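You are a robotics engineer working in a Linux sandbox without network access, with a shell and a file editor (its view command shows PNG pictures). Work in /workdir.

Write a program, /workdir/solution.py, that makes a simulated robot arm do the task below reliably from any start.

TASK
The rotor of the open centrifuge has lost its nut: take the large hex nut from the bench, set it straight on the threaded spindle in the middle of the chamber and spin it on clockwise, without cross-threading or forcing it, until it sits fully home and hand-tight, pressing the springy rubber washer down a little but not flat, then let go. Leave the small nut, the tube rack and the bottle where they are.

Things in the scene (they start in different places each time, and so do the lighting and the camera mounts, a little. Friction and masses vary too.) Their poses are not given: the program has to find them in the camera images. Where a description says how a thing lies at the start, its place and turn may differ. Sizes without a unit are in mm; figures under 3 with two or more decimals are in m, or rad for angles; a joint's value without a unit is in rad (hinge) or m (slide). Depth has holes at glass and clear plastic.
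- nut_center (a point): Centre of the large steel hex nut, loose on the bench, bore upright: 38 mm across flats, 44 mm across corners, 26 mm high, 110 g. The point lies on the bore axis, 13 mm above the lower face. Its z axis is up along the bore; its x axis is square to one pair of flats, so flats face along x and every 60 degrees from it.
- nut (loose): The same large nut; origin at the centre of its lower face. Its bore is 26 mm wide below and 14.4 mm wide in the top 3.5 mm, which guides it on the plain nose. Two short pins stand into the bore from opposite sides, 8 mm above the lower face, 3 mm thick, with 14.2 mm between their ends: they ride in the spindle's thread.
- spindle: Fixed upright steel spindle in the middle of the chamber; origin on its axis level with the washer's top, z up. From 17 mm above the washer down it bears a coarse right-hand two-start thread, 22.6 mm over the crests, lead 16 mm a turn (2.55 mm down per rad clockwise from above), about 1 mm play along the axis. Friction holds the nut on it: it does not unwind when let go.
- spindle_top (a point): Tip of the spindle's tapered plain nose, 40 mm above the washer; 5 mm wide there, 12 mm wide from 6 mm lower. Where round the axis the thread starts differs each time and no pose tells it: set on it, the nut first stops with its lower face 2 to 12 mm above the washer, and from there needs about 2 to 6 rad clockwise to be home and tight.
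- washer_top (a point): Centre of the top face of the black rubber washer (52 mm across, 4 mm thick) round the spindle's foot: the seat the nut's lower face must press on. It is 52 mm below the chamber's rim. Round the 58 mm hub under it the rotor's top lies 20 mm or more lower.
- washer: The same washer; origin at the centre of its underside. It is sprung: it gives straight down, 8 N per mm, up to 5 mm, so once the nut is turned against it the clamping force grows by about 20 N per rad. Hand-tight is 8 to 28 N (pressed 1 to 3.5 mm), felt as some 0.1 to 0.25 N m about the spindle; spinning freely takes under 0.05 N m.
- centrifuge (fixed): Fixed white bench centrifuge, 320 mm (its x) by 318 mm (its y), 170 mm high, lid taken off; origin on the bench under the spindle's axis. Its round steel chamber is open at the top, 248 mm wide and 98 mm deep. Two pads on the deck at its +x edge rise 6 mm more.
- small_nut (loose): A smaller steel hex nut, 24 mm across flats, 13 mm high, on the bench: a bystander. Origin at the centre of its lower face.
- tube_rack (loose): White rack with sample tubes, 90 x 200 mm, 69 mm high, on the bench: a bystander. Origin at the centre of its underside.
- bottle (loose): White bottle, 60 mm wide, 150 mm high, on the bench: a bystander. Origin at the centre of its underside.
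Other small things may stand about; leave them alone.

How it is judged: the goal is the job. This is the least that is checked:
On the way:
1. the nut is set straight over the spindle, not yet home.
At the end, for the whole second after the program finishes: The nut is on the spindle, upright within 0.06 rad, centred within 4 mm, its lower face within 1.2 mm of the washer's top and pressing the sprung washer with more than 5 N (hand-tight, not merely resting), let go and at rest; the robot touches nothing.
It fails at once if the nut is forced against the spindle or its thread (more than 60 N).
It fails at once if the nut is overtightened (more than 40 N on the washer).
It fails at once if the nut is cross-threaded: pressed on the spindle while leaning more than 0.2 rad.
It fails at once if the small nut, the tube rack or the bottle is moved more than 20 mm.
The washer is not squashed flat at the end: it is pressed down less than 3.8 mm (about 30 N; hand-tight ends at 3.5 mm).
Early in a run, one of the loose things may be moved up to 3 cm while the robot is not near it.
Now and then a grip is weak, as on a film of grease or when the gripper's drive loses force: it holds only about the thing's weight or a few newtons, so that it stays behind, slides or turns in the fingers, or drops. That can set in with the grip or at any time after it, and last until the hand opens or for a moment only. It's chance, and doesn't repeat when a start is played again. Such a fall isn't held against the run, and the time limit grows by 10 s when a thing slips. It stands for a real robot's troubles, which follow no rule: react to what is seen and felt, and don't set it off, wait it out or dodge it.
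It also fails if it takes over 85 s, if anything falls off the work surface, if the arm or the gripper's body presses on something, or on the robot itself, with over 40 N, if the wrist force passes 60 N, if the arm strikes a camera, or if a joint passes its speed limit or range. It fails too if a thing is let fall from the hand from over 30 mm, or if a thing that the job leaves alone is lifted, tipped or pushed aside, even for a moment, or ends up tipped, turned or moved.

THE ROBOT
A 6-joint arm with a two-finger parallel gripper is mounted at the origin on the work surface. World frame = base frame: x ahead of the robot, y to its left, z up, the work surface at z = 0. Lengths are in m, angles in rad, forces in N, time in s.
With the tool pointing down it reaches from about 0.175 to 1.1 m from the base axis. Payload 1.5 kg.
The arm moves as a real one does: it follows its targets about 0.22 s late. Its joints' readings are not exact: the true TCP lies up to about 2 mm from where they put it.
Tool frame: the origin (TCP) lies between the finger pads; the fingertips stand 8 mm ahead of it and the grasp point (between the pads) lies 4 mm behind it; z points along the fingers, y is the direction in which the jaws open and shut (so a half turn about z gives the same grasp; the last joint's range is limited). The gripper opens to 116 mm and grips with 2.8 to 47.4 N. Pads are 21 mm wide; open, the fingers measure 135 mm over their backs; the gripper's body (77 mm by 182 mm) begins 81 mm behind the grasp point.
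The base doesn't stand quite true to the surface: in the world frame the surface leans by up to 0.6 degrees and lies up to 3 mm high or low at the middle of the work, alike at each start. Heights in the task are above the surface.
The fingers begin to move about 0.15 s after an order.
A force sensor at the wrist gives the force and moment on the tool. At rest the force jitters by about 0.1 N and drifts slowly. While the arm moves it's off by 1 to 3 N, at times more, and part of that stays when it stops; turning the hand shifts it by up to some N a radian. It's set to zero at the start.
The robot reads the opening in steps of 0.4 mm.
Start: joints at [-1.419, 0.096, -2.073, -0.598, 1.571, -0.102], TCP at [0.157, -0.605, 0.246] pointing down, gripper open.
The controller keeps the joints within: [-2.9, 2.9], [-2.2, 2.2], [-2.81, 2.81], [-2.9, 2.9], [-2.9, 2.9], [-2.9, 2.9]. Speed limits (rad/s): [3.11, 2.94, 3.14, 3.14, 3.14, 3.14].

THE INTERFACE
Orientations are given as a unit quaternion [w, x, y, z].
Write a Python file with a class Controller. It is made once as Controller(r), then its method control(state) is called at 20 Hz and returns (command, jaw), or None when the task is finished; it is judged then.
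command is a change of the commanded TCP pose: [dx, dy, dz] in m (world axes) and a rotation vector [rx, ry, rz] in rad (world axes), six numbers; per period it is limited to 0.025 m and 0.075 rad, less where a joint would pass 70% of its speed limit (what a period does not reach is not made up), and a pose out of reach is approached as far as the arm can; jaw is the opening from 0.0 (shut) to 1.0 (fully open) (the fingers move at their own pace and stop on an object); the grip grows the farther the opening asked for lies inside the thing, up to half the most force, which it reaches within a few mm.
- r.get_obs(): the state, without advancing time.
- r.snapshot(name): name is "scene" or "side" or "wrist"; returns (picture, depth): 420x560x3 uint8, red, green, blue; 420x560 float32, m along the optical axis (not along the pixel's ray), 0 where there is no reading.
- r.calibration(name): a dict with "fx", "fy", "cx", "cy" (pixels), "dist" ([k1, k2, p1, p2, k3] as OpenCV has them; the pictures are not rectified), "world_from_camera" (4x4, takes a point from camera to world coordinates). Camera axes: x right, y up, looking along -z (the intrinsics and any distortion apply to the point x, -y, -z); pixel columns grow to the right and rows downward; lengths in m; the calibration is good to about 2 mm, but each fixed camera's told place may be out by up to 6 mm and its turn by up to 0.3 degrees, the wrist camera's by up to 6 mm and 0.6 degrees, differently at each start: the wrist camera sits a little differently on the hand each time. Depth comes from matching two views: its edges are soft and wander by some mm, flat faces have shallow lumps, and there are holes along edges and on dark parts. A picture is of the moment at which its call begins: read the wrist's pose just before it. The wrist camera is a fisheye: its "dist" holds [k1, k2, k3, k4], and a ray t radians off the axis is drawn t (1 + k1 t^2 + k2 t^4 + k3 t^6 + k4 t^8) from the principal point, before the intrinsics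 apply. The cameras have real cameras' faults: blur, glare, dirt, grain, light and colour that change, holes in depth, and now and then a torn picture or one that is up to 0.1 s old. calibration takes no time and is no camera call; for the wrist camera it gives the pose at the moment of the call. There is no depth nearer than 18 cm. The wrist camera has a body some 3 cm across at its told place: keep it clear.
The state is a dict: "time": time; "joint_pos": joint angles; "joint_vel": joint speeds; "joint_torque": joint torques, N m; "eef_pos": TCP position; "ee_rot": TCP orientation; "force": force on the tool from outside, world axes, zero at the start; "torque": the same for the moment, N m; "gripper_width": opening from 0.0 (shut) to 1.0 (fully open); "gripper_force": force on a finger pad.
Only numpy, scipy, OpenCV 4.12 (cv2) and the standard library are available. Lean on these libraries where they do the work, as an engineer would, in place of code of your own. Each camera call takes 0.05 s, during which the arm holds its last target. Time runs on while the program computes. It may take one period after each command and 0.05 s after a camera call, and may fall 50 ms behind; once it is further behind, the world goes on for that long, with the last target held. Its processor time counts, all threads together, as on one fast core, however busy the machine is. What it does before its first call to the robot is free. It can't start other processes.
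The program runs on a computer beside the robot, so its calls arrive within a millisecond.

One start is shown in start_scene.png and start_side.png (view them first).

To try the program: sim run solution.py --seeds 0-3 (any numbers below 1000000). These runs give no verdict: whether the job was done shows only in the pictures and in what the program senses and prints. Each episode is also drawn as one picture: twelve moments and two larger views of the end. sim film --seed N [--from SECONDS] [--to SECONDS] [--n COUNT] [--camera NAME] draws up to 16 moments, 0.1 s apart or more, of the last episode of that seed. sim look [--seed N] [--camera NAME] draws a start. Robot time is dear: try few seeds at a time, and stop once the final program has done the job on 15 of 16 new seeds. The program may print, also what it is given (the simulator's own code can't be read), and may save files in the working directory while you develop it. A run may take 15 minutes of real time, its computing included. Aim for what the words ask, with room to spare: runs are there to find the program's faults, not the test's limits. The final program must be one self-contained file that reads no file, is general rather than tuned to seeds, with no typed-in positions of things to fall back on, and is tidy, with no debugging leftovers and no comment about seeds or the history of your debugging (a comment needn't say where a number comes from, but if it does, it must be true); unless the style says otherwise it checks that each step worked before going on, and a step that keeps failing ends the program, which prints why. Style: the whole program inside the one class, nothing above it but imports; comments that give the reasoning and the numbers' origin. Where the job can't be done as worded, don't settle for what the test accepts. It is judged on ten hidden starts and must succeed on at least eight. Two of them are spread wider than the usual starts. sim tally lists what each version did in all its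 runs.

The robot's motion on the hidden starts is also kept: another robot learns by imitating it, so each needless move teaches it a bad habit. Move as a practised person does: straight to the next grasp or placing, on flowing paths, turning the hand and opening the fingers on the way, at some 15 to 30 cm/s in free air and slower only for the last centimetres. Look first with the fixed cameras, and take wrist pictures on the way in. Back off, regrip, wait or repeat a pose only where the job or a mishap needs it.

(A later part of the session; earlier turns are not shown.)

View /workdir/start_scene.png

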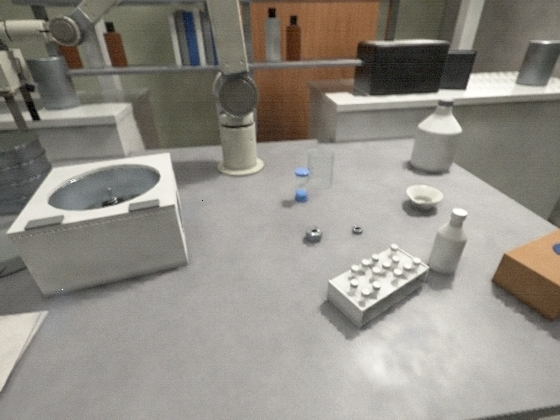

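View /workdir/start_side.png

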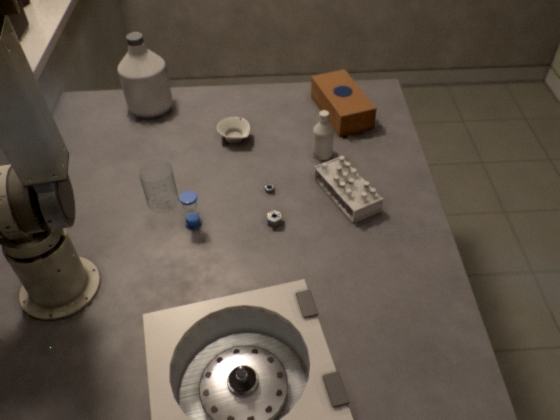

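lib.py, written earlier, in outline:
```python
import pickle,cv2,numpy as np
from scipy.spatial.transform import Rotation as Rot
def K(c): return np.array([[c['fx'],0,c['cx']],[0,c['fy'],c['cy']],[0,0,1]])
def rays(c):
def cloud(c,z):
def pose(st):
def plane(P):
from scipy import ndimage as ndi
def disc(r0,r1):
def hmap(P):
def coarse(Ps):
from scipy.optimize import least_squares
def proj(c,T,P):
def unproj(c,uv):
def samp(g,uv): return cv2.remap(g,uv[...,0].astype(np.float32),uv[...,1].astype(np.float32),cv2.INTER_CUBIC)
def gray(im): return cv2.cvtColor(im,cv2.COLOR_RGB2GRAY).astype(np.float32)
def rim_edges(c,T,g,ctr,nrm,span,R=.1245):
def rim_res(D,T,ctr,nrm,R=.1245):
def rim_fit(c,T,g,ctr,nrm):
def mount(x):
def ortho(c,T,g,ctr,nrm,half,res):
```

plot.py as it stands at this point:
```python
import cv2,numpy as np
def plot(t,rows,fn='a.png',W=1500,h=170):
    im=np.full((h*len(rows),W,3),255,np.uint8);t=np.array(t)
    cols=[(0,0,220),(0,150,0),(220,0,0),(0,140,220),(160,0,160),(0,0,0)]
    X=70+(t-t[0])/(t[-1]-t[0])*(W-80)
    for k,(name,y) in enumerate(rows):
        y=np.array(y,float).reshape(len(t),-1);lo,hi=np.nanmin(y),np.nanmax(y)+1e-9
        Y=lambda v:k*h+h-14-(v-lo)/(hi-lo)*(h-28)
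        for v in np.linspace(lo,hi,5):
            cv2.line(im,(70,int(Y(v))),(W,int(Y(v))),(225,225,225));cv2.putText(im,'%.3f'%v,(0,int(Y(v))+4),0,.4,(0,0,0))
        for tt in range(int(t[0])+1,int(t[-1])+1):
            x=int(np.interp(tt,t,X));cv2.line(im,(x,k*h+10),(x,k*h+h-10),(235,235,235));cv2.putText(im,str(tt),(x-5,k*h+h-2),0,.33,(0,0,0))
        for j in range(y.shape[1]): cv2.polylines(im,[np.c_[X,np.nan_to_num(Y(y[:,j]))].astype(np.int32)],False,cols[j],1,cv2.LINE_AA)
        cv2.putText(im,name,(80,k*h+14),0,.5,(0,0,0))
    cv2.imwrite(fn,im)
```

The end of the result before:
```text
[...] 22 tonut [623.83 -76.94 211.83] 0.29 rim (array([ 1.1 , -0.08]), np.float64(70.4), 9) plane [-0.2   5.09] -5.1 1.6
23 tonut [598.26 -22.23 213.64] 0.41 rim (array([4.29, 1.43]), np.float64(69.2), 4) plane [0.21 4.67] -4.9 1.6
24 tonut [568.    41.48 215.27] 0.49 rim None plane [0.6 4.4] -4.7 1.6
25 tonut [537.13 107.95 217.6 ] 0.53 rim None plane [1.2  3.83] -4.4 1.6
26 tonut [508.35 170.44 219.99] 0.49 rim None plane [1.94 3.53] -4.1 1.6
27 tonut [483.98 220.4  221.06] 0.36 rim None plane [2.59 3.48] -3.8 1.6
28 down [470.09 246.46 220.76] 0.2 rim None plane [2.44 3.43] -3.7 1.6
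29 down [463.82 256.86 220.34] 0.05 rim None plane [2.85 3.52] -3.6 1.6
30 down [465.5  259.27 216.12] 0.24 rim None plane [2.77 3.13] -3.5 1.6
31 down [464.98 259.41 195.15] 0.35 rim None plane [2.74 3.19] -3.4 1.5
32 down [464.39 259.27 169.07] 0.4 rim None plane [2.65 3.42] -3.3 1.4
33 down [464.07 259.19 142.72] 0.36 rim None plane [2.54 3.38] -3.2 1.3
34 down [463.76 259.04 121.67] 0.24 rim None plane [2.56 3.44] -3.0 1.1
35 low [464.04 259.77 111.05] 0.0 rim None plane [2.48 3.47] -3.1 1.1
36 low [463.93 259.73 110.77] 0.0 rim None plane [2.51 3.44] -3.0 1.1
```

```bash
cd /workdir; cat > v.py <<'E'
from lib import *
np.set_printoptions(precision=3,suppress=True,linewidth=170)
rows=[]
for f in ('428','652'):
    d=pickle.load(open(f'data/p_{f}.pkl','rb'));P=d['pics'];L=d['log']
    g=lambda k:np.array([l[0][k] for l in L]);psi=g('joint_pos')[:,0]-g('joint_pos')[:,5];t=g('time')
    W=np.c_[g('force'),g('torque')];A=np.c_[np.ones(len(t)),np.cos(psi),np.sin(psi)]
    for m in (t>0,t<7):
        w=np.linalg.lstsq(A[m],W[m],rcond=None)[0];print(w,(A@w-W).std(0))
    m=(t>16.2)&(t<22.3);u=np.clip((t-t[np.argmax(np.array([l[3] for l in L])<1)]+0.0)/6,0,1)
    cmd=np.array([l[2] or 0 for l in L])
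    print('lag',np.median(((cmd-psi)/np.gradient(psi,t))[(t>18)&(t<21)]))
    o=[]
    for tag,st,c,im,z in P[-12:-1]:
        a=ortho(c,c['world_from_camera'],im[...,::-1].copy(),np.r_[d['n'],.026],np.zeros(2),.04,.0005);o.append(a)
    rows.append(np.hstack(o))
cv2.imwrite('a.png',np.vstack(rows))
E
python3 v.py
```

View /workdir/a.png

```text
[[-1.544  0.557  0.052  0.007 -0.009  0.016]
 [ 1.218  1.291 -0.07  -0.01  -0.002 -0.024]
 [-1.38   1.099 -0.025  0.003 -0.013  0.006]] [0.472 0.556 0.492 0.017 0.009 0.006]
[[-1.597  0.475 -0.076  0.005 -0.007  0.015]
 [ 1.099  1.514 -0.027 -0.003 -0.009 -0.024]
 [-1.346  1.245 -0.001  0.004 -0.014  0.007]] [0.48  0.578 0.493 0.018 0.01  0.007]
lag 0.21347342702145333
[[-2.827  4.058  0.086  0.031  0.017  0.053]
 [ 4.538  1.902  0.088  0.011 -0.038  0.051]
 [-1.888  4.458 -0.003  0.037  0.009  0.066]] [0.477 0.489 0.499 0.015 0.013 0.006]
[[-3.016  4.21  -0.034  0.031  0.022  0.053]
 [ 4.767  1.873  0.199  0.017 -0.046  0.051]
 [-1.699  4.444  0.156  0.04   0.003  0.068]] [0.511 0.49  0.513 0.015 0.014 0.007]
lag 0.21385937925557352
```

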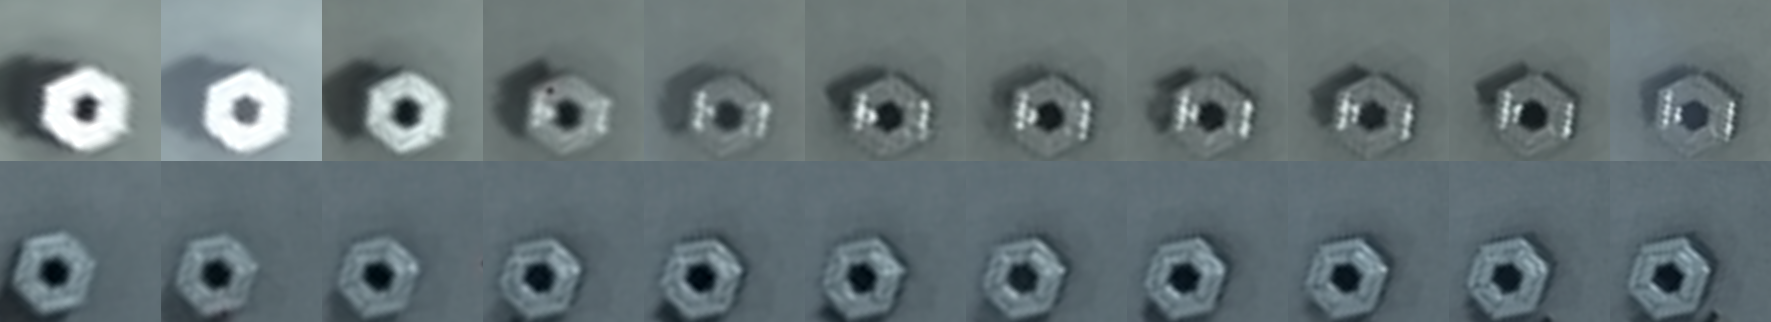

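```bash
cd /workdir; cat > solution.py <<'E'
import cv2
import numpy as np
from scipy import ndimage
from scipy.optimize import least_squares
from scipy.spatial.transform import Rotation


class Controller:
    """Takes the large nut from the bench and screws it hand-tight onto the spindle.

    The fixed cameras give a height map with the nut and the centrifuge in it, good to about
    1 cm. The wrist camera refines both on the way in. The nut is landed and tightened by feel.

    The job is a generator that yields one (command, jaw) per period. The tool always points
    down, so the hand's pose is a position and a yaw; yaw = joint 1 - joint 6, never wrapped.
    """

    DT = 0.05
    LAG = 0.22

    # Sizes from the task (m).
    NUT_HEIGHT, NUT_FLATS, NUT_CORNERS, BORE = 0.026, 0.038, 0.044, 0.0144
    DECK, PADS, CHAMBER_RADIUS, HUB_RADIUS = 0.170, 0.006, 0.124, 0.029
    WASHER_BELOW_DECK, TIP_ABOVE_WASHER = 0.052, 0.040
    LEAD = 0.016 / (2 * np.pi)
    JAW_SPAN, FINGERTIP = 0.116, 0.008
    SIXTH = np.pi / 3
    # The rotor's ring of 12 holes, measured in wrist pictures and their depth.
    RING_RADIUS, RING_BELOW_DECK = 0.070, 0.076
    # Joint 1 trails the TCP's bearing: the start pose shows the tool 64 mm beside the arm's plane.
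    SIDE_OFFSET = 0.064
    WRIST_RANGE = 2.84              # joint 6 stops at 2.9

    # Height maps: 4 mm cells over the arm's reach; UNSEEN marks cells without a reading.
    CELL, MAP_CORNER, MAP_SHAPE, UNSEEN = 0.004, np.array([0.0, -0.8]), (275, 400), -1.0

    SPEED, ACCEL = 0.28, 0.6
    TURN_RATE, TURN_ACCEL = 1.4, 4.0    # a period allows 1.5 rad/s
    GRASP_HEIGHT = 0.016            # TCP over the nut's lower face: fingertips 8 mm above it
    APPROACH_GAP = 0.064            # 10 mm a side clear of the nut's corners
    RELEASE_GAP = 0.054             # 5 mm a side, where the nut's place is known
    GRIP_GAP = 0.026                # well inside the nut, for the full grip

    def __init__(self, r):
        self.r = r
        self.steps = self.job()

    def control(self, state):
        self.state = state
        try:
            return next(self.steps, None)
        except RuntimeError as why:
            print(f"Giving up at {state['time']:.1f} s: {why}")
            return None

    # ------------------------------------------------------------------ the job

    def job(self):
        self.wake_up()
        self.survey()
        for _ in range(4):
            if (yield from self.pick()) and (yield from self.carry()) and (yield from self.land()):
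                yield from self.screw()
                yield from self.let_go()
                return
            yield from self.find_lost_nut()
        raise RuntimeError("the nut did not get onto the spindle in four tries")

    def wake_up(self):
        self.pos, self.yaw = self.state["eef_pos"].copy(), self.hand_yaw()
        self.yaw_goal, self.turn_rate, self.gap = self.yaw, 0.0, self.JAW_SPAN
        self.cal = {name: self.r.calibration(name) for name in ("scene", "side", "wrist")}
        self.told_mount = (np.linalg.inv(self.hand_pose(self.state))
                           @ self.cal["wrist"]["world_from_camera"])
        self.mount = self.told_mount
        self.rays = {name: self.pixel_rays(name) for name in self.cal}
        self.rotor_views, self.free_wrenches = [], []
        self.last_picture = -1.0

    def survey(self):
        """Finds the bench, the centrifuge and the nut with the fixed cameras."""
        clouds = [self.fixed_cloud(name) for name in ("scene", "side")]
        planes = [self.fit_bench(cloud) for cloud in clouds]
        self.bench = np.mean(planes, axis=0)
        self.map = np.maximum(*map(self.height_map, clouds, planes))
        # The centrifuge is a ring of deck with no deck inside it.
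        deck = np.abs(self.map - self.DECK) < 0.01
        axis, score = self.peak(self.ring_mean(deck, self.CHAMBER_RADIUS, 0.156)
                                - self.ring_mean(deck, 0, self.CHAMBER_RADIUS - 0.004))
        if score < 0.3:
            raise RuntimeError("the centrifuge is not to be seen")
        self.rotor = np.r_[axis, self.bench_z(axis) + self.DECK - self.RING_BELOW_DECK]
        place, score = self.peak(self.nut_likeness(self.map))
        if score < 0.25:
            raise RuntimeError("the large nut is not to be seen")
        self.nut = np.r_[place, self.bench_z(place)]

    def pick(self):
        """Flies to the nut, looking on the way, and grips it by two flats."""
        self.nut_views = []
        self.yaw_goal = self.grasp_yaw(np.arange(-np.pi, 2 * np.pi, 0.15))
        grasp = self.nut + [0, 0, self.GRASP_HEIGHT]
        self.plan(self.arch(self.pos, grasp, self.pos[2], (self.yaw, self.yaw_goal)))
        unseen = 0
        while not self.arrived():
            self.note_free_wrench()
            above = self.state["eef_pos"] - self.nut
            near = np.hypot(*above[:2]) < 0.2
            if near:
                self.gap = self.APPROACH_GAP
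            if near and above[2] > 0.05 and self.picture_due(0.25):
                unseen += not self.look_at_nut()
                if unseen > 14:
                    raise RuntimeError("the wrist camera does not find the nut")
                self.goal = self.nut + [0, 0, self.GRASP_HEIGHT]
            elif not near and self.rotor_in_view() and self.picture_due(0.25):
                self.look_at_rotor()
            # The fingers go down beside the nut only once the hand is lined up with it.
            ready = len(self.nut_views) >= 2 and self.lined_up(0.003, 0.15)
            yield self.advance(stop_short=0 if ready else 0.05)
        yield from self.pause(0.1)
        if not (yield from self.grip()):
            return False
        self.held = np.r_[0.0, 0.0, self.state["eef_pos"][2] - self.nut[2]]
        self.held_views = []
        self.look_at_held_nut(self.picture())
        return True

    def grip(self):
        """Shuts the jaws; true if they stand firmly on two flats of the nut."""
        self.gap = self.GRIP_GAP
        for _ in range(24):
            yield self.move()
            if self.holding() and self.state["gripper_force"] > 15:
                return True
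        return False

    def holding(self):
        return abs(self.state["gripper_width"] * self.JAW_SPAN - self.NUT_FLATS) < 0.002

    def carry(self):
        """Takes the nut to just above the spindle's tip, winding the wrist back on the way."""
        self.yaw_goal = self.base_angle(self.rotor) + self.WRIST_RANGE
        cruise = self.rotor[2] + self.RING_BELOW_DECK + self.PADS + 0.022 + self.held[2]
        over_tip = self.TIP_ABOVE_WASHER + 0.002
        self.plan(self.arch(self.pos, self.on_spindle(over_tip, self.yaw_goal), cruise,
                            (self.yaw, self.yaw_goal), last_bend=0.03))
        views = 0
        while self.left() > 0.012 or views < 2 or not self.lined_up(0.0008, 0.05):
            if not self.holding():
                return False
            self.note_free_wrench()
            if (np.hypot(*(self.state["eef_pos"] - self.rotor)[:2]) < 0.07
                    and self.picture_due(0.2)):
                view = self.picture()
                self.look_at_held_nut(view)
                views += self.look_at_rotor(view)
                self.goal = self.on_spindle(over_tip, self.yaw_goal)
            yield self.advance(end_speed=0.04)
        return True

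    def land(self):
        """Lowers the nut over the spindle until its pins rest on the thread."""
        self.fit_wrench_bias()
        while True:
            height = self.nut_height(self.pos)
            self.speed = min(0.05, 0.007 + 2.5 * max(height - 0.014, 0))
            wrench = self.wrench()
            if wrench[2] > 3.0:
                print("landed", self.state["time"], self.nut_height(self.state["eef_pos"]), height)
                return True
            if height < -0.004:
                return False
            target = self.on_spindle(height - self.speed * self.DT, self.yaw)
            yield self.move(target - self.pos)

    def screw(self):
        rate = 0.0
        self.pos_z = self.state["eef_pos"][2]
        yield self.move([0, 0, self.pos_z - self.pos[2]])
        give = np.zeros(3)
        while True:
            wrench = self.wrench()
            if wrench[5] > 0.17:
                break
            room = self.yaw - (self.state["joint_pos"][0] - self.WRIST_RANGE)
            if room < 0.01:
                break
            rate = min(rate + 0.15, 0.5 if wrench[5] > 0.06 else 1.0)
            turn = min(rate * self.DT, room)
            height = self.nut_height(self.pos) - self.LEAD * turn
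            height += np.clip(0.0004 * (wrench[2] - 2.0), -0.002, 0.01) * self.DT
            side = np.linalg.norm(wrench[:2])
            give[:2] += wrench[:2] / side * max(side - 2.5, 0) * 0.0004 * self.DT
            yield self.move(self.on_spindle(height, self.yaw - turn) + give - self.pos, -turn)
        yield from self.pause(0.6)

    def let_go(self):
        self.gap = self.RELEASE_GAP
        while self.state["gripper_width"] * self.JAW_SPAN < self.NUT_CORNERS + 0.002:
            yield self.move()
        self.yaw_goal = self.yaw
        self.plan(np.linspace(self.pos, self.pos + [0, 0, 0.07], 30))
        while not self.arrived():
            yield self.advance()
        yield from self.pause(self.LAG)

    def find_lost_nut(self):
        yield from self.pause(0.5)
        raise RuntimeError("lost")

    # ------------------------------------------------------------------ geometry

    def hand_yaw(self):
        return self.state["joint_pos"][0] - self.state["joint_pos"][5]

    @staticmethod
    def hand_pose(state):
        pose = np.eye(4)
        pose[:3, :3] = Rotation.from_quat(state["ee_rot"], scalar_first=True).as_matrix()
        pose[:3, 3] = state["eef_pos"]
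        return pose

    @staticmethod
    def tool_axes(yaw):
        return np.array([[np.cos(yaw), np.sin(yaw), 0], [np.sin(yaw), -np.cos(yaw), 0], [0, 0, -1]])

    def base_angle(self, point):
        return np.arctan2(point[1], point[0]) - np.arcsin(self.SIDE_OFFSET / np.hypot(*point[:2]))

    def bench_z(self, xy):
        return xy @ self.bench[:2] + self.bench[2]

    def bench_normal(self):
        return np.r_[-self.bench[:2], 1.0]

    def on_spindle(self, height, yaw):
        """The TCP that holds the nut on the spindle's axis, `height` above the washer."""
        rise = self.RING_BELOW_DECK - self.WASHER_BELOW_DECK + height
        return self.rotor + rise * self.bench_normal() - self.tool_axes(yaw) @ self.held

    def nut_height(self, tcp):
        return tcp[2] - self.on_spindle(0.0, 0.0)[2]

    # ------------------------------------------------------------------ motion

    def move(self, step=(0, 0, 0), turn=0.0):
        """One period's command, kept inside its limits so that self.pos stays the true target."""
        step = np.asarray(step, float)
        step = step * min(1.0, 0.0245 / max(np.linalg.norm(step), 1e-9))
        turn = np.clip(turn, -0.074, 0.074)
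        self.pos, self.yaw = self.pos + step, self.yaw + turn
        self.last_move = self.state["time"]
        return np.r_[step, 0, 0, turn], self.gap / self.JAW_SPAN

    def pause(self, seconds):
        for _ in range(round(seconds / self.DT)):
            yield self.move()

    def arch(self, start, end, cruise, yaws, last_bend=None):
        """Up, across at the cruising height and down, with the widest bends that are clear."""
        span = np.hypot(*(end - start)[:2])
        along = np.r_[(end - start)[:2] / max(span, 1e-6), 0]
        up, t = np.array([0, 0, 1.0]), np.linspace(0, 1, 25)[:, None]

        def bend(foot, direction, yaw, widths):
            corner = np.r_[foot[:2], max(cruise, foot[2])]
            # The lowest 5 cm stay vertical, to clear the nut and what stands next to it.
            low = foot + up * min(0.05, 0.4 * (corner[2] - foot[2]))
            obstacles = self.obstacles()
            for width in widths:
                curve = ((1 - t) ** 2 * low + 2 * t * (1 - t) * corner
                         + t ** 2 * (corner + direction * min(width, span / 2)))
                if min(self.clearance(obstacles, p, yaw) for p in curve[4:22:3]) > 0.02:
                    break
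            return np.vstack([foot, curve])

        widths = (0.25, 0.15, 0.08, 0.02)
        rise = bend(start, along, yaws[0], widths) if cruise > start[2] + 0.002 else [start]
        fall = bend(end, -along, yaws[1], [last_bend] if last_bend else widths)
        return np.vstack([rise, fall[::-1]])

    def plan(self, points):
        """Starts a path. Its end may be moved on the way by setting self.goal."""
        lengths = np.r_[0, np.cumsum(np.linalg.norm(np.diff(points, axis=0), axis=1))]
        self.marks = np.linspace(0, lengths[-1], 200)
        self.path = np.column_stack([np.interp(self.marks, lengths, c) for c in points.T])
        # Slow for bends, and early enough before them.
        heading = np.gradient(self.path, self.marks, axis=0)
        curvature = np.linalg.norm(np.gradient(heading, self.marks, axis=0), axis=1)
        limit = np.minimum(self.SPEED ** 2, 1.5 * self.ACCEL / (curvature + 1e-6))
        braking = 2 * self.ACCEL * self.marks
        self.limit = np.sqrt(np.minimum.accumulate((limit + braking)[::-1])[::-1] - braking)
        self.goal, self.shift = points[-1].copy(), np.zeros(3)
        self.along, self.speed, self.turn_rate = 0.0, 0.0, 0.0
        self.clock = self.r.get_obs()["time"] - self.DT

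    def left(self):
        return self.marks[-1] - self.along

    def lined_up(self, distance, angle):
        return (np.linalg.norm(self.goal - self.path[-1] - self.shift) < distance
                and abs(self.yaw_goal - self.yaw) < angle)

    def arrived(self):
        return self.left() < 1e-5 and self.lined_up(0.0003, 0.005)

    def advance(self, stop_short=0.0, end_speed=0.0):
        """One step along the path; time spent on a picture is made up, so the motion flows on."""
        now = self.r.get_obs()["time"]
        dt, self.clock = np.clip(now - self.clock, self.DT, 0.085), now
        room = max(self.left() - stop_short, 0.0)
        self.speed = min(self.speed + self.ACCEL * dt, np.interp(self.along, self.marks, self.limit),
                         np.sqrt(self.ACCEL * room), 0.03 + 3.0 * room)
        self.along += min(self.speed * dt, room)
        self.shift += (self.goal - self.path[-1] - self.shift) * min(1.0, 7 * dt)
        target = [np.interp(self.along, self.marks, c) for c in self.path.T] + self.shift
        miss = self.yaw_goal - self.yaw
        wanted = np.sign(miss) * min(self.TURN_RATE, np.sqrt(self.TURN_ACCEL * abs(miss)),
                                     abs(miss) / self.DT)
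        self.turn_rate += np.clip(wanted - self.turn_rate, -self.TURN_ACCEL * dt, self.TURN_ACCEL * dt)
        return self.move(target - self.pos, self.turn_rate * self.DT)

    def obstacles(self):
        """Mapped points (x, y, z) near the nut that stand higher than what it lies on."""
        heights = cv2.medianBlur(cv2.morphologyEx(self.map, cv2.MORPH_CLOSE, np.ones((2, 2))), 3)
        # A patch that no camera reads may be glassware: count it as tall as a beaker.
        unseen = ndimage.binary_opening(heights == self.UNSEEN, iterations=2)
        heights[unseen] = 0.12
        cells = np.argwhere(heights[::2, ::2] > 0.008) * 2
        xy = self.MAP_CORNER + cells * self.CELL
        points = np.c_[xy, heights[tuple(cells.T)] + self.bench_z(xy)]
        distance = np.hypot(*(xy - self.nut[:2]).T)
        return points[(distance > 0.032) & (distance < 0.35) & (points[:, 2] > self.nut[2] + 0.008)]

    def clearance(self, obstacles, tcp, yaw):
        """Least distance from the hand to the obstacles."""
        local = (obstacles - tcp) @ self.tool_axes(yaw)
        gap = self.APPROACH_GAP / 2
        # Boxes as (centre x, centre y, half x, half y, lower end): fingers, their carriages,
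        # the gripper's body, the wrist camera.
        parts = np.array([[0, 0, 0.0105, gap + 0.012, self.FINGERTIP],
                          [0, 0, 0.02, gap + 0.045, -0.06],
                          [0, 0, 0.0385, 0.091, -0.085],
                          [*self.mount[:2, 3], 0.02, 0.02, self.mount[2, 3] + 0.02]])[:, None]
        beside = np.maximum(np.abs(local[:, :2] - parts[..., :2]) - parts[..., 2:4], 0)
        below = np.maximum(local[:, 2] - parts[..., 4], 0)
        return np.sqrt(((beside ** 2).sum(-1) + below ** 2).min(initial=1.0))

    def grasp_yaw(self, yaws, preferred=None):
        """Of the yaws given, the one with room for the hand that needs the least turning."""
        yaws = yaws[np.abs(self.base_angle(self.nut) - yaws) < self.WRIST_RANGE - 0.1]
        if preferred is None:
            # Most of the winding back is done on the long way out, the rest while carrying.
            preferred = self.base_angle(self.rotor) + self.WRIST_RANGE - 0.7
        obstacles, tcp = self.obstacles(), self.nut + [0, 0, self.GRASP_HEIGHT]
        obstacles = obstacles[np.hypot(*(obstacles - tcp)[:, :2].T) < 0.15]
        room = np.array([self.clearance(obstacles, tcp, yaw) for yaw in yaws])
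        # A radian of turning is worth 1 cm of room; more than 3.5 cm of room is of no use.
        return yaws[np.argmax(np.minimum(room, 0.035) - 0.01 * np.abs(yaws - preferred))]

    # ------------------------------------------------------------------ force

    def raw_wrench(self):
        return np.r_[self.state["force"], self.state["torque"]]

    def yaw_terms(self):
        return np.array([1.0, np.cos(self.hand_yaw()), np.sin(self.hand_yaw())])

    def note_free_wrench(self):
        self.free_wrenches.append(np.r_[self.yaw_terms(), self.raw_wrench()])

    def fit_wrench_bias(self):
        """The sensor's error is a sinusoid of the hand's yaw: learn it from the moves in free air."""
        samples = np.array(self.free_wrenches)
        self.bias = np.linalg.lstsq(samples[:, :3], samples[:, 3:], rcond=None)[0]
        # The last samples, with the nut in the hand, set the zero.
        self.bias[0] += np.mean(samples[-10:, 3:] - samples[-10:, :3] @ self.bias, axis=0)

    def wrench(self):
        return self.raw_wrench() - self.yaw_terms() @ self.bias

    # ------------------------------------------------------------------ cameras and height maps

    def lens(self, name):
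        c = self.cal[name]
        return np.array([[c["fx"], 0, c["cx"]], [0, c["fy"], c["cy"]], [0, 0, 1]]), np.asarray(c["dist"])

    def pixel_rays(self, name):
        """Each pixel's ray at unit depth, in camera axes; undistorted on a coarse grid for speed."""
        grid = np.dstack(np.meshgrid(np.arange(-2.5, 564, 4), np.arange(-2.5, 424, 4)))
        undistort = cv2.fisheye.undistortPoints if name == "wrist" else cv2.undistortPoints
        flat = undistort(grid.reshape(-1, 1, 2), *self.lens(name)).reshape(grid.shape)
        flat = cv2.resize(flat.astype(np.float32), None, fx=4, fy=4)[4:424, 4:564]
        return np.dstack([flat[..., 0], -flat[..., 1], -np.ones_like(flat[..., 0])])

    def fixed_cloud(self, name):
        depth = self.r.snapshot(name)[1]
        camera = self.cal[name]["world_from_camera"].astype(np.float32)
        seen = depth > 0
        return (self.rays[name][seen] * depth[seen, None]) @ camera[:3, :3].T + camera[:3, 3]

    @staticmethod
    def fit_bench(cloud):
        """The bench as z = a x + b y + c, which takes up the camera's own height and tilt errors."""
        points = cloud[::23]
        points = points[(np.abs(points[:, 2]) < 0.025) & (np.hypot(*points[:, :2].T) < 1.0)]
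        terms, z = np.c_[points[:, :2], np.ones(len(points))], points[:, 2]
        keep = np.ones(len(z), bool)
        for tolerance in (0.01, 0.006, 0.004, 0.004):
            plane = np.linalg.lstsq(terms[keep], z[keep], rcond=None)[0]
            keep = np.abs(terms @ plane - z) < tolerance
        return plane

    def height_map(self, cloud, plane):
        """The highest reading over each cell; what is well above the centrifuge is the arm."""
        heights = (cloud[:, 2] - cloud[:, :2] @ plane[:2] - plane[2]).astype(np.float32)
        i, j = np.rint((cloud[:, :2] - self.MAP_CORNER) / self.CELL).astype(int).T
        keep = ((i >= 0) & (i < self.MAP_SHAPE[0]) & (j >= 0) & (j < self.MAP_SHAPE[1])
                & (heights > -0.02) & (heights < 0.22))
        grid = np.full(self.MAP_SHAPE, self.UNSEEN, np.float32)
        np.maximum.at(grid.ravel(), i[keep] * self.MAP_SHAPE[1] + j[keep], heights[keep])
        return grid

    def ring_mean(self, mask, inner, outer):
        n = int(outer / self.CELL) + 1
        radius = np.hypot(*np.mgrid[-n:n + 1, -n:n + 1]) * self.CELL
        ring = ((radius >= inner) & (radius <= outer)).astype(np.float32)
        return cv2.filter2D(mask.astype(np.float32), -1, ring / ring.sum(), borderType=cv2.BORDER_CONSTANT)

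    def peak(self, scores):
        cell = np.unravel_index(scores.argmax(), scores.shape)
        return self.MAP_CORNER + np.array(cell) * self.CELL, scores[cell]

    def nut_likeness(self, heights):
        """Near 1 on a patch of the nut's size and height that stands free."""
        return (self.ring_mean(np.abs(heights - self.NUT_HEIGHT) < 0.008, 0, 0.02)
                - self.ring_mean(heights > self.NUT_HEIGHT + 0.01, 0, 0.026)
                - 1.5 * self.ring_mean(heights > 0.016, 0.03, 0.04))

    # ------------------------------------------------------------------ wrist camera

    def picture_due(self, interval):
        return self.state["time"] - self.last_picture >= interval - 1e-3

    def picture(self):
        state = self.r.get_obs()
        colour, depth = self.r.snapshot("wrist")
        self.last_picture = state["time"]
        # Logarithms make contrast independent of the light.
        grey = np.log(cv2.cvtColor(colour, cv2.COLOR_RGB2GRAY).astype(np.float32) + 8)
        return {"hand": self.hand_pose(state), "grey": grey, "depth": depth,
                "gap": state["gripper_width"] * self.JAW_SPAN}

    def wrist_cloud(self, view):
        camera = view["hand"] @ self.mount
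        depth, rays = view["depth"][:270, 120:440], self.rays["wrist"][:270, 120:440]
        seen = (depth > 0) & (np.abs(rays[..., :2]).max(-1) < 1.5)     # within about 55 degrees
        return (rays[seen] * depth[seen, None]) @ camera[:3, :3].T + camera[:3, 3]

    def project(self, points, camera):
        local = (points.reshape(-1, 3) - camera[:3, 3]) @ camera[:3, :3]
        flat = local[:, :2] * [1, -1] / np.maximum(-local[:, 2:], 1e-3)
        pixels = cv2.fisheye.distortPoints(flat[:, None], *self.lens("wrist"))
        return pixels.reshape(*points.shape[:-1], 2).astype(np.float32)

    def overhead(self, view, centre, n, step):
        """The picture as seen from straight above in a level plane: rows along x, columns along y.

        Also returns where the hand does not hide that plane.
        """
        offsets = np.dstack(np.mgrid[-n:n + 1, -n:n + 1]) * step
        points = centre + np.dstack([offsets, offsets @ self.bench[:2]])
        pixels = self.project(points, view["hand"] @ self.mount)
        free = np.full(view["grey"].shape, 1, np.uint8)
        edge = np.linspace([0.0385, -0.091, -0.085], [0.0385, 0.091, -0.085], 9)
        body = np.vstack([self.project(edge, self.mount), [[559, 419], [0, 419]]])
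        cv2.fillPoly(free, [np.rint(body).astype(np.int32)], 0)
        for side in (-1, 1):
            corners = np.array([[x, side * (view["gap"] / 2 + y), z] for x in (-0.012, 0.012)
                                for y in (-0.001, 0.012) for z in (-0.085, self.FINGERTIP)])
            outline = cv2.convexHull(np.rint(self.project(corners, self.mount)).astype(np.int32))
            cv2.fillConvexPoly(free, outline, 0)
        return (cv2.remap(view["grey"], pixels, None, cv2.INTER_CUBIC),
                cv2.remap(free, pixels, None, cv2.INTER_NEAREST) > 0)

    def measure_nut(self, view, top, reach):
        """Centre of the nut's top face, within `reach` of `top`, and a flat's direction; or None."""
        step = 0.0007
        n = int((reach + 0.026) / step)
        patch, free = self.overhead(view, top, n, step)
        patch = cv2.GaussianBlur(patch, (0, 0), 1.0)
        slope = (cv2.Sobel(patch, -1, 0, 1) + 1j * cv2.Sobel(patch, -1, 1, 0)) / 8 * free
        slope /= np.abs(slope) + 0.04           # so that glints count no more than plain edges
        # The bore is a dark spot: brightness rises outward all round its edge.
        k = np.arange(-18, 19) * step
        spoke = k[:, None] + 1j * k
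        ring = np.exp(-((np.abs(spoke) - 1.05 * self.BORE / 2) / 0.0015) ** 2)
        ring = ring / ring.sum() * np.exp(1j * np.angle(spoke))
        score = sum(cv2.filter2D(part(slope).astype(np.float32), -1, part(ring)) for part in (np.real, np.imag))
        k = np.arange(-n, n + 1) * step
        place = k[:, None] + 1j * k
        score[np.abs(place) > reach] = 0
        if score.max() < 0.25:
            return None
        spots, _ = ndimage.label(score > 0.7 * score.max())
        weight = (score - 0.7 * score.max()) * (spots == spots.flat[score.argmax()])
        centre = (weight * place).sum() / weight.sum()
        # The outline's edges face six ways, 60 degrees apart: their sixth powers agree.
        spoke = place - centre
        outward = np.cos(np.angle(slope) - np.angle(spoke)) ** 2 > 0.6
        edges = slope[(np.abs(spoke) > 0.013) & (np.abs(spoke) < 0.023) & outward]
        sixth = np.sum(np.abs(edges) ** 2 * np.exp(6j * np.angle(edges))) / (np.sum(np.abs(edges) ** 2) + 1e-9)
        self.dbg = (patch, free, score.max(), abs(sixth), centre, n, step, np.angle(sixth) / 6)
        return top + [centre.real, centre.imag, 0], sixth

    def look_at_nut(self):
        """Updates the nut's place and the grasp's yaw from a wrist picture."""
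        view = self.picture()
        cloud = self.wrist_cloud(view)
        distance = np.hypot(*(cloud[:, :2] - self.nut[:2]).T)
        around = cloud[(distance < 0.09) & (np.abs(cloud[:, 2] - self.nut[2]) < 0.012)]
        if len(around) < 200:
            return False
        floor = np.median(around[:, 2] - (around[:, :2] - self.nut[:2]) @ self.bench[:2])
        # The nut may have been moved by 3 cm since the survey, which is itself 1 cm uncertain.
        level = np.r_[self.bench[:2], floor - self.nut[:2] @ self.bench[:2]]
        heights = self.height_map(cloud[distance < 0.2], level)
        seen = heights > self.UNSEEN
        self.map[seen] = heights[seen] + level[2] - self.bench[2]
        cells = self.MAP_CORNER[:, None, None] + np.indices(self.MAP_SHAPE) * self.CELL
        nearby = np.hypot(*(cells - self.nut[:2, None, None])) < 0.05
        place, likeness = self.peak(self.nut_likeness(heights) * nearby)
        if likeness < 0.3:
            if not self.nut_views:
                return False
            place = self.nut[:2]
        found = self.measure_nut(view, np.r_[place, floor + self.NUT_HEIGHT], 0.01)
        if found is None:
            return False
        self.nut_views.append((found[0] - [0, 0, self.NUT_HEIGHT], found[1]))
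        # The median of the last three rides out a stale or torn picture.
        self.nut = np.median([v[0] for v in self.nut_views[-3:]], axis=0)
        flat = np.angle(sum(v[1] * 1.5 ** i for i, v in enumerate(self.nut_views))) / 6
        # The jaws shut along the tool's y, so its x lies 90 degrees from a flat's normal.
        yaws = flat + np.pi / 2 + self.SIXTH * np.arange(-6, 7)
        if self.left() > 0.1 or len(self.nut_views) == 1:
            self.yaw_goal = self.grasp_yaw(yaws, self.yaw_goal)
        else:
            self.yaw_goal = yaws[np.argmin(np.abs(yaws - self.yaw_goal))]
        print("nut", round(self.state["time"], 2), (found[0] * 1e3).round(1), np.round([likeness, *self.dbg[2:4], self.dbg[-1], self.yaw_goal], 2))
        return True

    def look_at_held_nut(self, view):
        """Measures where the nut sits between the pads."""
        top = view["hand"] @ np.r_[self.held - [0, 0, self.NUT_HEIGHT], 1]
        found = self.measure_nut(view, top[:3], 0.008)
        if found is None:
            print("held none")
            return False
        self.held_views.append((found[0] - view["hand"][:3, 3]) @ view["hand"][:3, :3])
        self.held[:2] = np.median(self.held_views, axis=0)[:2]
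        print("held", round(self.state["time"], 2), (self.held_views[-1] * 1e3).round(1), np.round(self.dbg[2:4], 2))
        return True

    def rotor_in_view(self):
        """True if the rotor lies ahead of the gripper's body and is not seen too slantwise."""
        camera = self.hand_pose(self.state) @ self.mount
        to_rotor = self.rotor - camera[:3, 3]
        return (np.hypot(*to_rotor[:2]) < -1.4 * to_rotor[2]
                and self.project(self.rotor, camera)[1] < 245)

    def look_at_rotor(self, view=None):
        """Finds the rotor's ring of holes, which is centred on the spindle, in a wrist picture."""
        view = view or self.picture()
        camera = view["hand"] @ self.mount
        n, step, w = 105, 0.001, 7
        patch, free = self.overhead(view, self.rotor, n, step)
        # A hole is a spot that is darker than its surroundings in every direction.
        soft = cv2.GaussianBlur(patch, (0, 0), 3)
        xx, yy, xy = (cv2.Sobel(soft, -1, *order) for order in ((2, 0), (0, 2), (1, 1)))
        spot = (xx + yy) / 2 - np.hypot((xx - yy) / 2, xy)
        free = cv2.erode(free.astype(np.uint8), np.ones((2 * w + 1,) * 2), borderValue=0) > 0
        peaks = np.argwhere((spot == ndimage.maximum_filter(spot, w)) & (spot > 0.01) & free)
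        if len(peaks) < 5:
            return False
        disc = cv2.getStructuringElement(cv2.MORPH_ELLIPSE, (2 * w + 1,) * 2)
        dark = cv2.morphologyEx(patch, cv2.MORPH_BLACKHAT, disc)
        spots = []
        for i, j in peaks:
            window = dark[i - w:i + w + 1, j - w:j + w + 1] * disc
            weight = np.clip(window - 0.35 * window.max(), 0, 0.35 * window.max()) + 1e-9
            spots.append(np.add(ndimage.center_of_mass(weight), (i - w - n, j - w - n)))
        spots = np.array(spots) @ [step, 1j * step]
        # Try centres one ring radius from each spot: at the right one the spots lie 30 degrees apart.
        centres = (spots[:, None] + self.RING_RADIUS * np.exp(2j * np.pi * np.arange(90) / 90)).ravel()
        centres = np.r_[0, centres[np.abs(centres) < 0.03]]
        spokes = spots - centres[:, None]
        votes = np.exp(-((np.abs(spokes) - self.RING_RADIUS) / 0.004) ** 2 + 12j * np.angle(spokes)).sum(1)
        best = np.abs(votes).argmax()
        phase = np.angle(votes[best]) / 12
        angles = phase + np.round((np.angle(spokes[best]) - phase) / (np.pi / 6)) * np.pi / 6
        terms = np.c_[np.ones(len(spots)), np.exp(1j * angles)]
        fit = np.array([centres[best], self.RING_RADIUS])
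        for tolerance in (0.007, 0.003, 0.0015):
            good = np.abs(terms @ fit - spots) < tolerance
            if good.sum() < 5:
                return False
            fit = np.linalg.lstsq(terms[good], spots[good], rcond=None)[0]
        xy = np.c_[spots[good].real, spots[good].imag]
        holes = self.rotor + np.c_[xy, xy @ self.bench[:2]]
        # The flat white deck gives the ring's height.
        cloud = self.wrist_cloud(view)[::3] - self.rotor
        height, radius = cloud @ self.bench_normal(), np.hypot(*cloud[:, :2].T)
        deck = (np.abs(radius - 0.14) < 0.012) & (np.abs(height - self.RING_BELOW_DECK) < 0.012)
        if deck.sum() < 20:
            return False
        on_deck = cloud[deck].mean(0) + self.rotor
        on_deck[2] += np.median(height[deck]) - height[deck].mean()
        self.rotor_views.append({"hand": view["hand"], "angles": angles[good] + np.angle(fit[1]),
                                 "rays": (holes - camera[:3, 3]) @ camera[:3, :3],
                                 "deck": (on_deck - camera[:3, 3]) @ camera[:3, :3]})
        self.fit_rotor_and_mount()
        print("rotor", round(self.state["time"], 2), good.sum(), round(self.hand_yaw(), 2), np.round(np.array([fit[0].real, fit[0].imag, abs(fit[1])]) * 1e3, 1), (self.rotor * 1e3).round(1), (self.dbgx * 1e3).round(1))
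        return True

    def fit_rotor_and_mount(self):
        """Fits the rotor's place and the wrist camera's true seat to all views of the rotor.

        The camera's error turns with the hand while the rotor stays put, so views at different
        yaws tell them apart. That matters: the camera may be 6 mm off, and the nut has 1.2 mm
        of play on the spindle.
        """
        views, normal = self.rotor_views, self.bench_normal()
        hands = np.array([v["hand"] for v in views])
        owner = np.concatenate([np.full(len(v["rays"]), i) for i, v in enumerate(views)])
        rays, decks = np.vstack([v["rays"] for v in views]), np.array([v["deck"] for v in views])
        spokes = np.exp(1j * np.concatenate([v["angles"] for v in views]))
        member = (owner == np.arange(len(views))[:, None]) / np.bincount(owner)[:, None]
        # The arm's own errors make a view less sure the farther off it was taken.
        sigma = 0.0003 + 0.005 * np.hypot(*(hands[:, :2, 3] - self.rotor[:2]).T)

        def seat(x):
            mount = self.told_mount.copy()
            mount[:3, :3] = Rotation.from_rotvec(x[3:6]).as_matrix() @ mount[:3, :3]
            mount[:3, 3] += x[:3]
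            return mount

        def misfit(x):
            cameras, rotor = hands @ seat(x), x[6:]
            turns, origins = cameras[:, :3, :3], cameras[:, :3, 3] - rotor
            sights = np.einsum("nij,nj->ni", turns[owner], rays)
            holes = origins[owner] - sights * ((origins[owner] @ normal) / (sights @ normal))[:, None]
            off = member @ (holes[:, :2] @ [1, 1j] - self.RING_RADIUS * spokes)
            height = (np.einsum("nij,nj->ni", turns, decks) + origins) @ normal - self.RING_BELOW_DECK
            return np.c_[off.real, off.imag, height / 2] / sigma[:, None]

        # A stale picture is off by centimetres: reweighting takes its vote away.
        x, weight = np.r_[np.zeros(6), self.rotor], np.ones((len(views), 1))
        prior = np.r_[0.003, 0.003, 0.003, 0.005, 0.005, 0.01]
        jacobian = np.column_stack([(misfit(x + 1e-4 * e) - misfit(x)).ravel() / 1e-4 for e in np.eye(9)])
        start = misfit(x).ravel()
        step = np.zeros(9)
        for _ in range(12):
            w = np.repeat(weight.ravel(), 3)
            step = np.linalg.lstsq(np.vstack([jacobian * w[:, None], np.eye(6, 9) / prior[:, None]]),
                                   np.r_[-start * w, np.zeros(6)], rcond=None)[0]
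            weight = 1 / np.sqrt(1 + ((start + jacobian @ step).reshape(-1, 3) ** 2).sum(1) / 4)
        x = x + step
        self.mount, self.rotor = seat(x), x[6:]
        self.dbgx = x[:6]
        self.dbgw = weight
E
cat > dev_tail.py <<'E'


import pickle as _pk
_Base = Controller
class _R:
    def __init__(s, r, out): s.r = r; s.out = out
    def get_obs(s): return s.r.get_obs()
    def calibration(s, n):
        c = s.r.calibration(n); s.out(('cal', n, c)); return c
    def snapshot(s, n):
        st = s.r.get_obs(); p = s.r.snapshot(n); s.out(('pic', n, st, p)); return p
class Controller(_Base):
    def __init__(s, r):
        s.name = 'logs/%d.pkl' % (abs(r.calibration('side')['world_from_camera'][0, 3]) * 1e6 % 100000)
        print('log', s.name); s.f = open(s.name, 'wb')
        _Base.__init__(s, _R(r, s.out))
    def out(s, x): _pk.dump(x, s.f); s.f.flush()
    def control(s, st):
        c = _Base.control(s, st)
        g = s.steps; ph = []
        while g is not None and g.gi_frame: ph.append(g.gi_code.co_name); g = g.gi_yieldfrom
        s.out(('step', st, dict(pos=s.pos.copy(), yaw=s.yaw, gap=s.gap, ph=ph, w=s.wrench() if hasattr(s, 'bias') else np.zeros(6),
              h=s.nut_height(st['eef_pos']) if hasattr(s, 'held') else 0, hc=s.nut_height(s.pos) if hasattr(s, 'held') else 0)))
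        return c
E
mkdir -p logs; cat > rd.py <<'E'
import pickle,numpy as np,sys
from plot import plot
def load(n):
    f=open(f'logs/{n}.pkl','rb');R=[]
    try:
        while 1:R.append(pickle.load(f))
    except EOFError:pass
    return R
if __name__=='__main__':
    S=[r for r in load(sys.argv[1]) if r[0]=='step'];mode=sys.argv[2]
    last=None
    for s in S:
        if s[2]['ph']!=last: last=s[2]['ph'];print(round(s[1]['time'],2),last[1:],end='; ')
    if mode=='s':
        k=[i for i,s in enumerate(S) if 'land' in s[2]['ph']][0];S=S[k:]
        k=[i for i,s in enumerate(S) if 'let_go' in s[2]['ph']];S=S[:k[0]+7] if k else S
    g=lambda k:np.array([s[1][k] for s in S]);e=lambda k:np.array([s[2][k] for s in S]);t=g('time');w=e('w')
    yaw=g('joint_pos')[:,0]-g('joint_pos')[:,5]
    if mode=='s':
        m=np.array(['land' not in p for p in e('ph')]) if 0 else np.array(['land' not in s[2]['ph'] and 'let_go' not in s[2]['ph'] for s in S])
        hel=(e('h')-(yaw-yaw[0])*.016/2/np.pi)*1e3;hel=np.clip(hel,hel[m].min()-.5,hel[m].max()+.5)
        rows=[('yaw',np.c_[yaw,e('yaw')]),('h',np.clip(np.c_[e('h'),e('hc')]*1e3,-9,16)),('h-helix',hel),('Fz',w[:,2]),('Fxy',w[:,:2]),('Mz',w[:,5]),('gripF',g('gripper_force')),('w',np.minimum(g('gripper_width')*116,46))]
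    else:
        v=np.gradient(g('eef_pos'),t,axis=0)
        rows=[('pos',g('eef_pos')),('vel',np.c_[v,np.linalg.norm(v,axis=1)]),('yaw',np.c_[yaw,e('yaw')]),('F',g('force')),('gripF',g('gripper_force')),('w',g('gripper_width')*116)]
    plot(t,rows,sys.argv[3] if len(sys.argv)>3 else 'a.png',W=1300,h=150)
E
cat solution.py dev_tail.py > dev.py; sim run dev.py --seeds 1-2
```

```text
seed 1: ran (17.8 s)
  peaks (forces smoothed over 0.04 s; joint_speed as a share of its limit): {'wrist_N': 6.59, 'joint_speed': 0.39}
  printed:
    log logs/14438.pkl
    rotor 1.55 8 0.15 [-12.8  18.4  69.5] [ 639.5 -117.4   87.3] [-0. -0. -0. -0.  0. -0.]
    rotor 1.8 9 0.44 [ 0.3 -1.7 70. ] [ 639.8 -118.6   87.6] [ 0.3  0.   0.  -0.3  0.2  0.5]
    rotor 2.05 11 0.71 [ 1.2 -3.1 70.2] [ 641.4 -120.5   88.3] [ 1.3  0.2  0.  -0.5  0.7  3.1]
    rotor 2.3 12 0.99 [ 1.1 -4.2 70.4] [ 643.3 -122.2   88.9] [ 2.5  1.   0.  -0.9  1.7  5.1]
    rotor 2.55 12 1.27 [ 1.  -4.7 70.3] [ 645.3 -123.7   89.5] [ 3.5  2.3  0.  -1.3  3.   6.4]
    nut 3.25 [478.6 256.4  22.2] [0.85 0.78 0.53 0.19 1.76]
    nut 3.5 [479.7 255.8  22.5] [0.83 0.77 0.42 0.21 1.77]
    nut 3.75 [480.1 255.5  22.7] [0.84 0.8  0.58 0.2  1.77]
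    nut 4.0 [480.3 255.   23.2] [0.86 0.81 0.58 0.19 1.77]
    nut 4.25 [480.7 255.   23.5] [0.82 0.81 0.59 0.2  1.77]
    nut 4.5 [481.  255.1  23.8] [0.78 0.55 0.6  0.19 1.77]
    held none
    held none
    held none
    rotor 7.7 6 2.56 [ -0.8 -10.   70.3] [ 647.4 -131.8   88.9] [ 1.6  5.7  0.  -2.6  2.  19.2]
    held none
    rotor 7.9 6 2.55 [-0.  -0.5 70.4] [ 647.3 -132.2   88.9] [ 1.6  5.8  0.  -2.3  1.6 20.1]
    landed 8.7 0.023839224191238767 0.01700846323612265
seed 2: ran (20.3 s)
  peaks (forces smoothed over 0.04 s; joint_speed as a share of its limit): {'wrist_N': 3.22, 'joint_speed': 0.5}
  printed:
    log logs/10624.pkl
    rotor 1.15 12 -0.47 [-12.4  -0.7  69.9] [ 415.5 -276.8   85.2] [ 0. -0. -0. -0.  0. -0.]
    rotor 1.4 12 -0.19 [ 1.1 -0.4 69.7] [ 416.5 -276.7   85.5] [ 0.  -0.5 -0.   0.6 -0.1  1.6]
    rotor 1.65 12 0.09 [ 1.3 -1.3 69.8] [ 418.4 -276.9   86. ] [ 0.7 -1.2 -0.   1.4  0.5  4.6]
    rotor 1.9 12 0.37 [ 1.  -1.7 70. ] [ 420.2 -277.4   86.4] [ 1.7 -1.3 -0.   2.   1.5  7. ]
    rotor 2.15 12 0.64 [ 0.3 -1.8 70.3] [ 421.4 -278.1   86.5] [ 2.5 -0.7 -0.   2.5  2.5  8.3]
    rotor 2.4 5 0.92 [-0.1 -1.4 70.1] [ 422.1 -278.5   86.5] [ 3.  -0.2  0.   2.7  3.1  8.5]
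    nut 3.6 [506.1 373.6  23.9] [0.79 0.79 0.41 0.38 0.9 ]
    nut 3.85 [503.4 364.5  24.9] [0.83 0.77 0.42 0.41 0.92]
    nut 4.1 [503.9 364.9  24.8] [0.83 0.73 0.38 0.36 0.91]
    nut 4.35 [506.3 368.4  18. ] [0.78 0.75 0.37 0.36 0.9 ]
    nut 4.6 [503.5 364.5  24.5] [0.79 0.72 0.51 0.4  0.91]
    nut 4.85 [503.4 364.8  24.4] [0.79 0.59 0.6  0.38 0.91]
    held none
    held none
    held none
    rotor 8.9 6 2.13 [-0.7 -0.8 69.9] [ 422.  -279.3   86.5] [ 2.7  0.2 -0.   2.5  2.9 10.4]
    held none
    rotor 9.1 7 2.13 [-0.1 -1.4 69.2] [ 422.1 -279.5   86.2] [ 2.9  0.4  0.   2.4  2.5 10.9]
    landed 11.05 0.010257261724824884 0.00787598107432283
seed 1 drawn, picture: /workdir/pics/film_10_1.png
seed 2 drawn, picture: /workdir/pics/film_10_2.png
2 run
```

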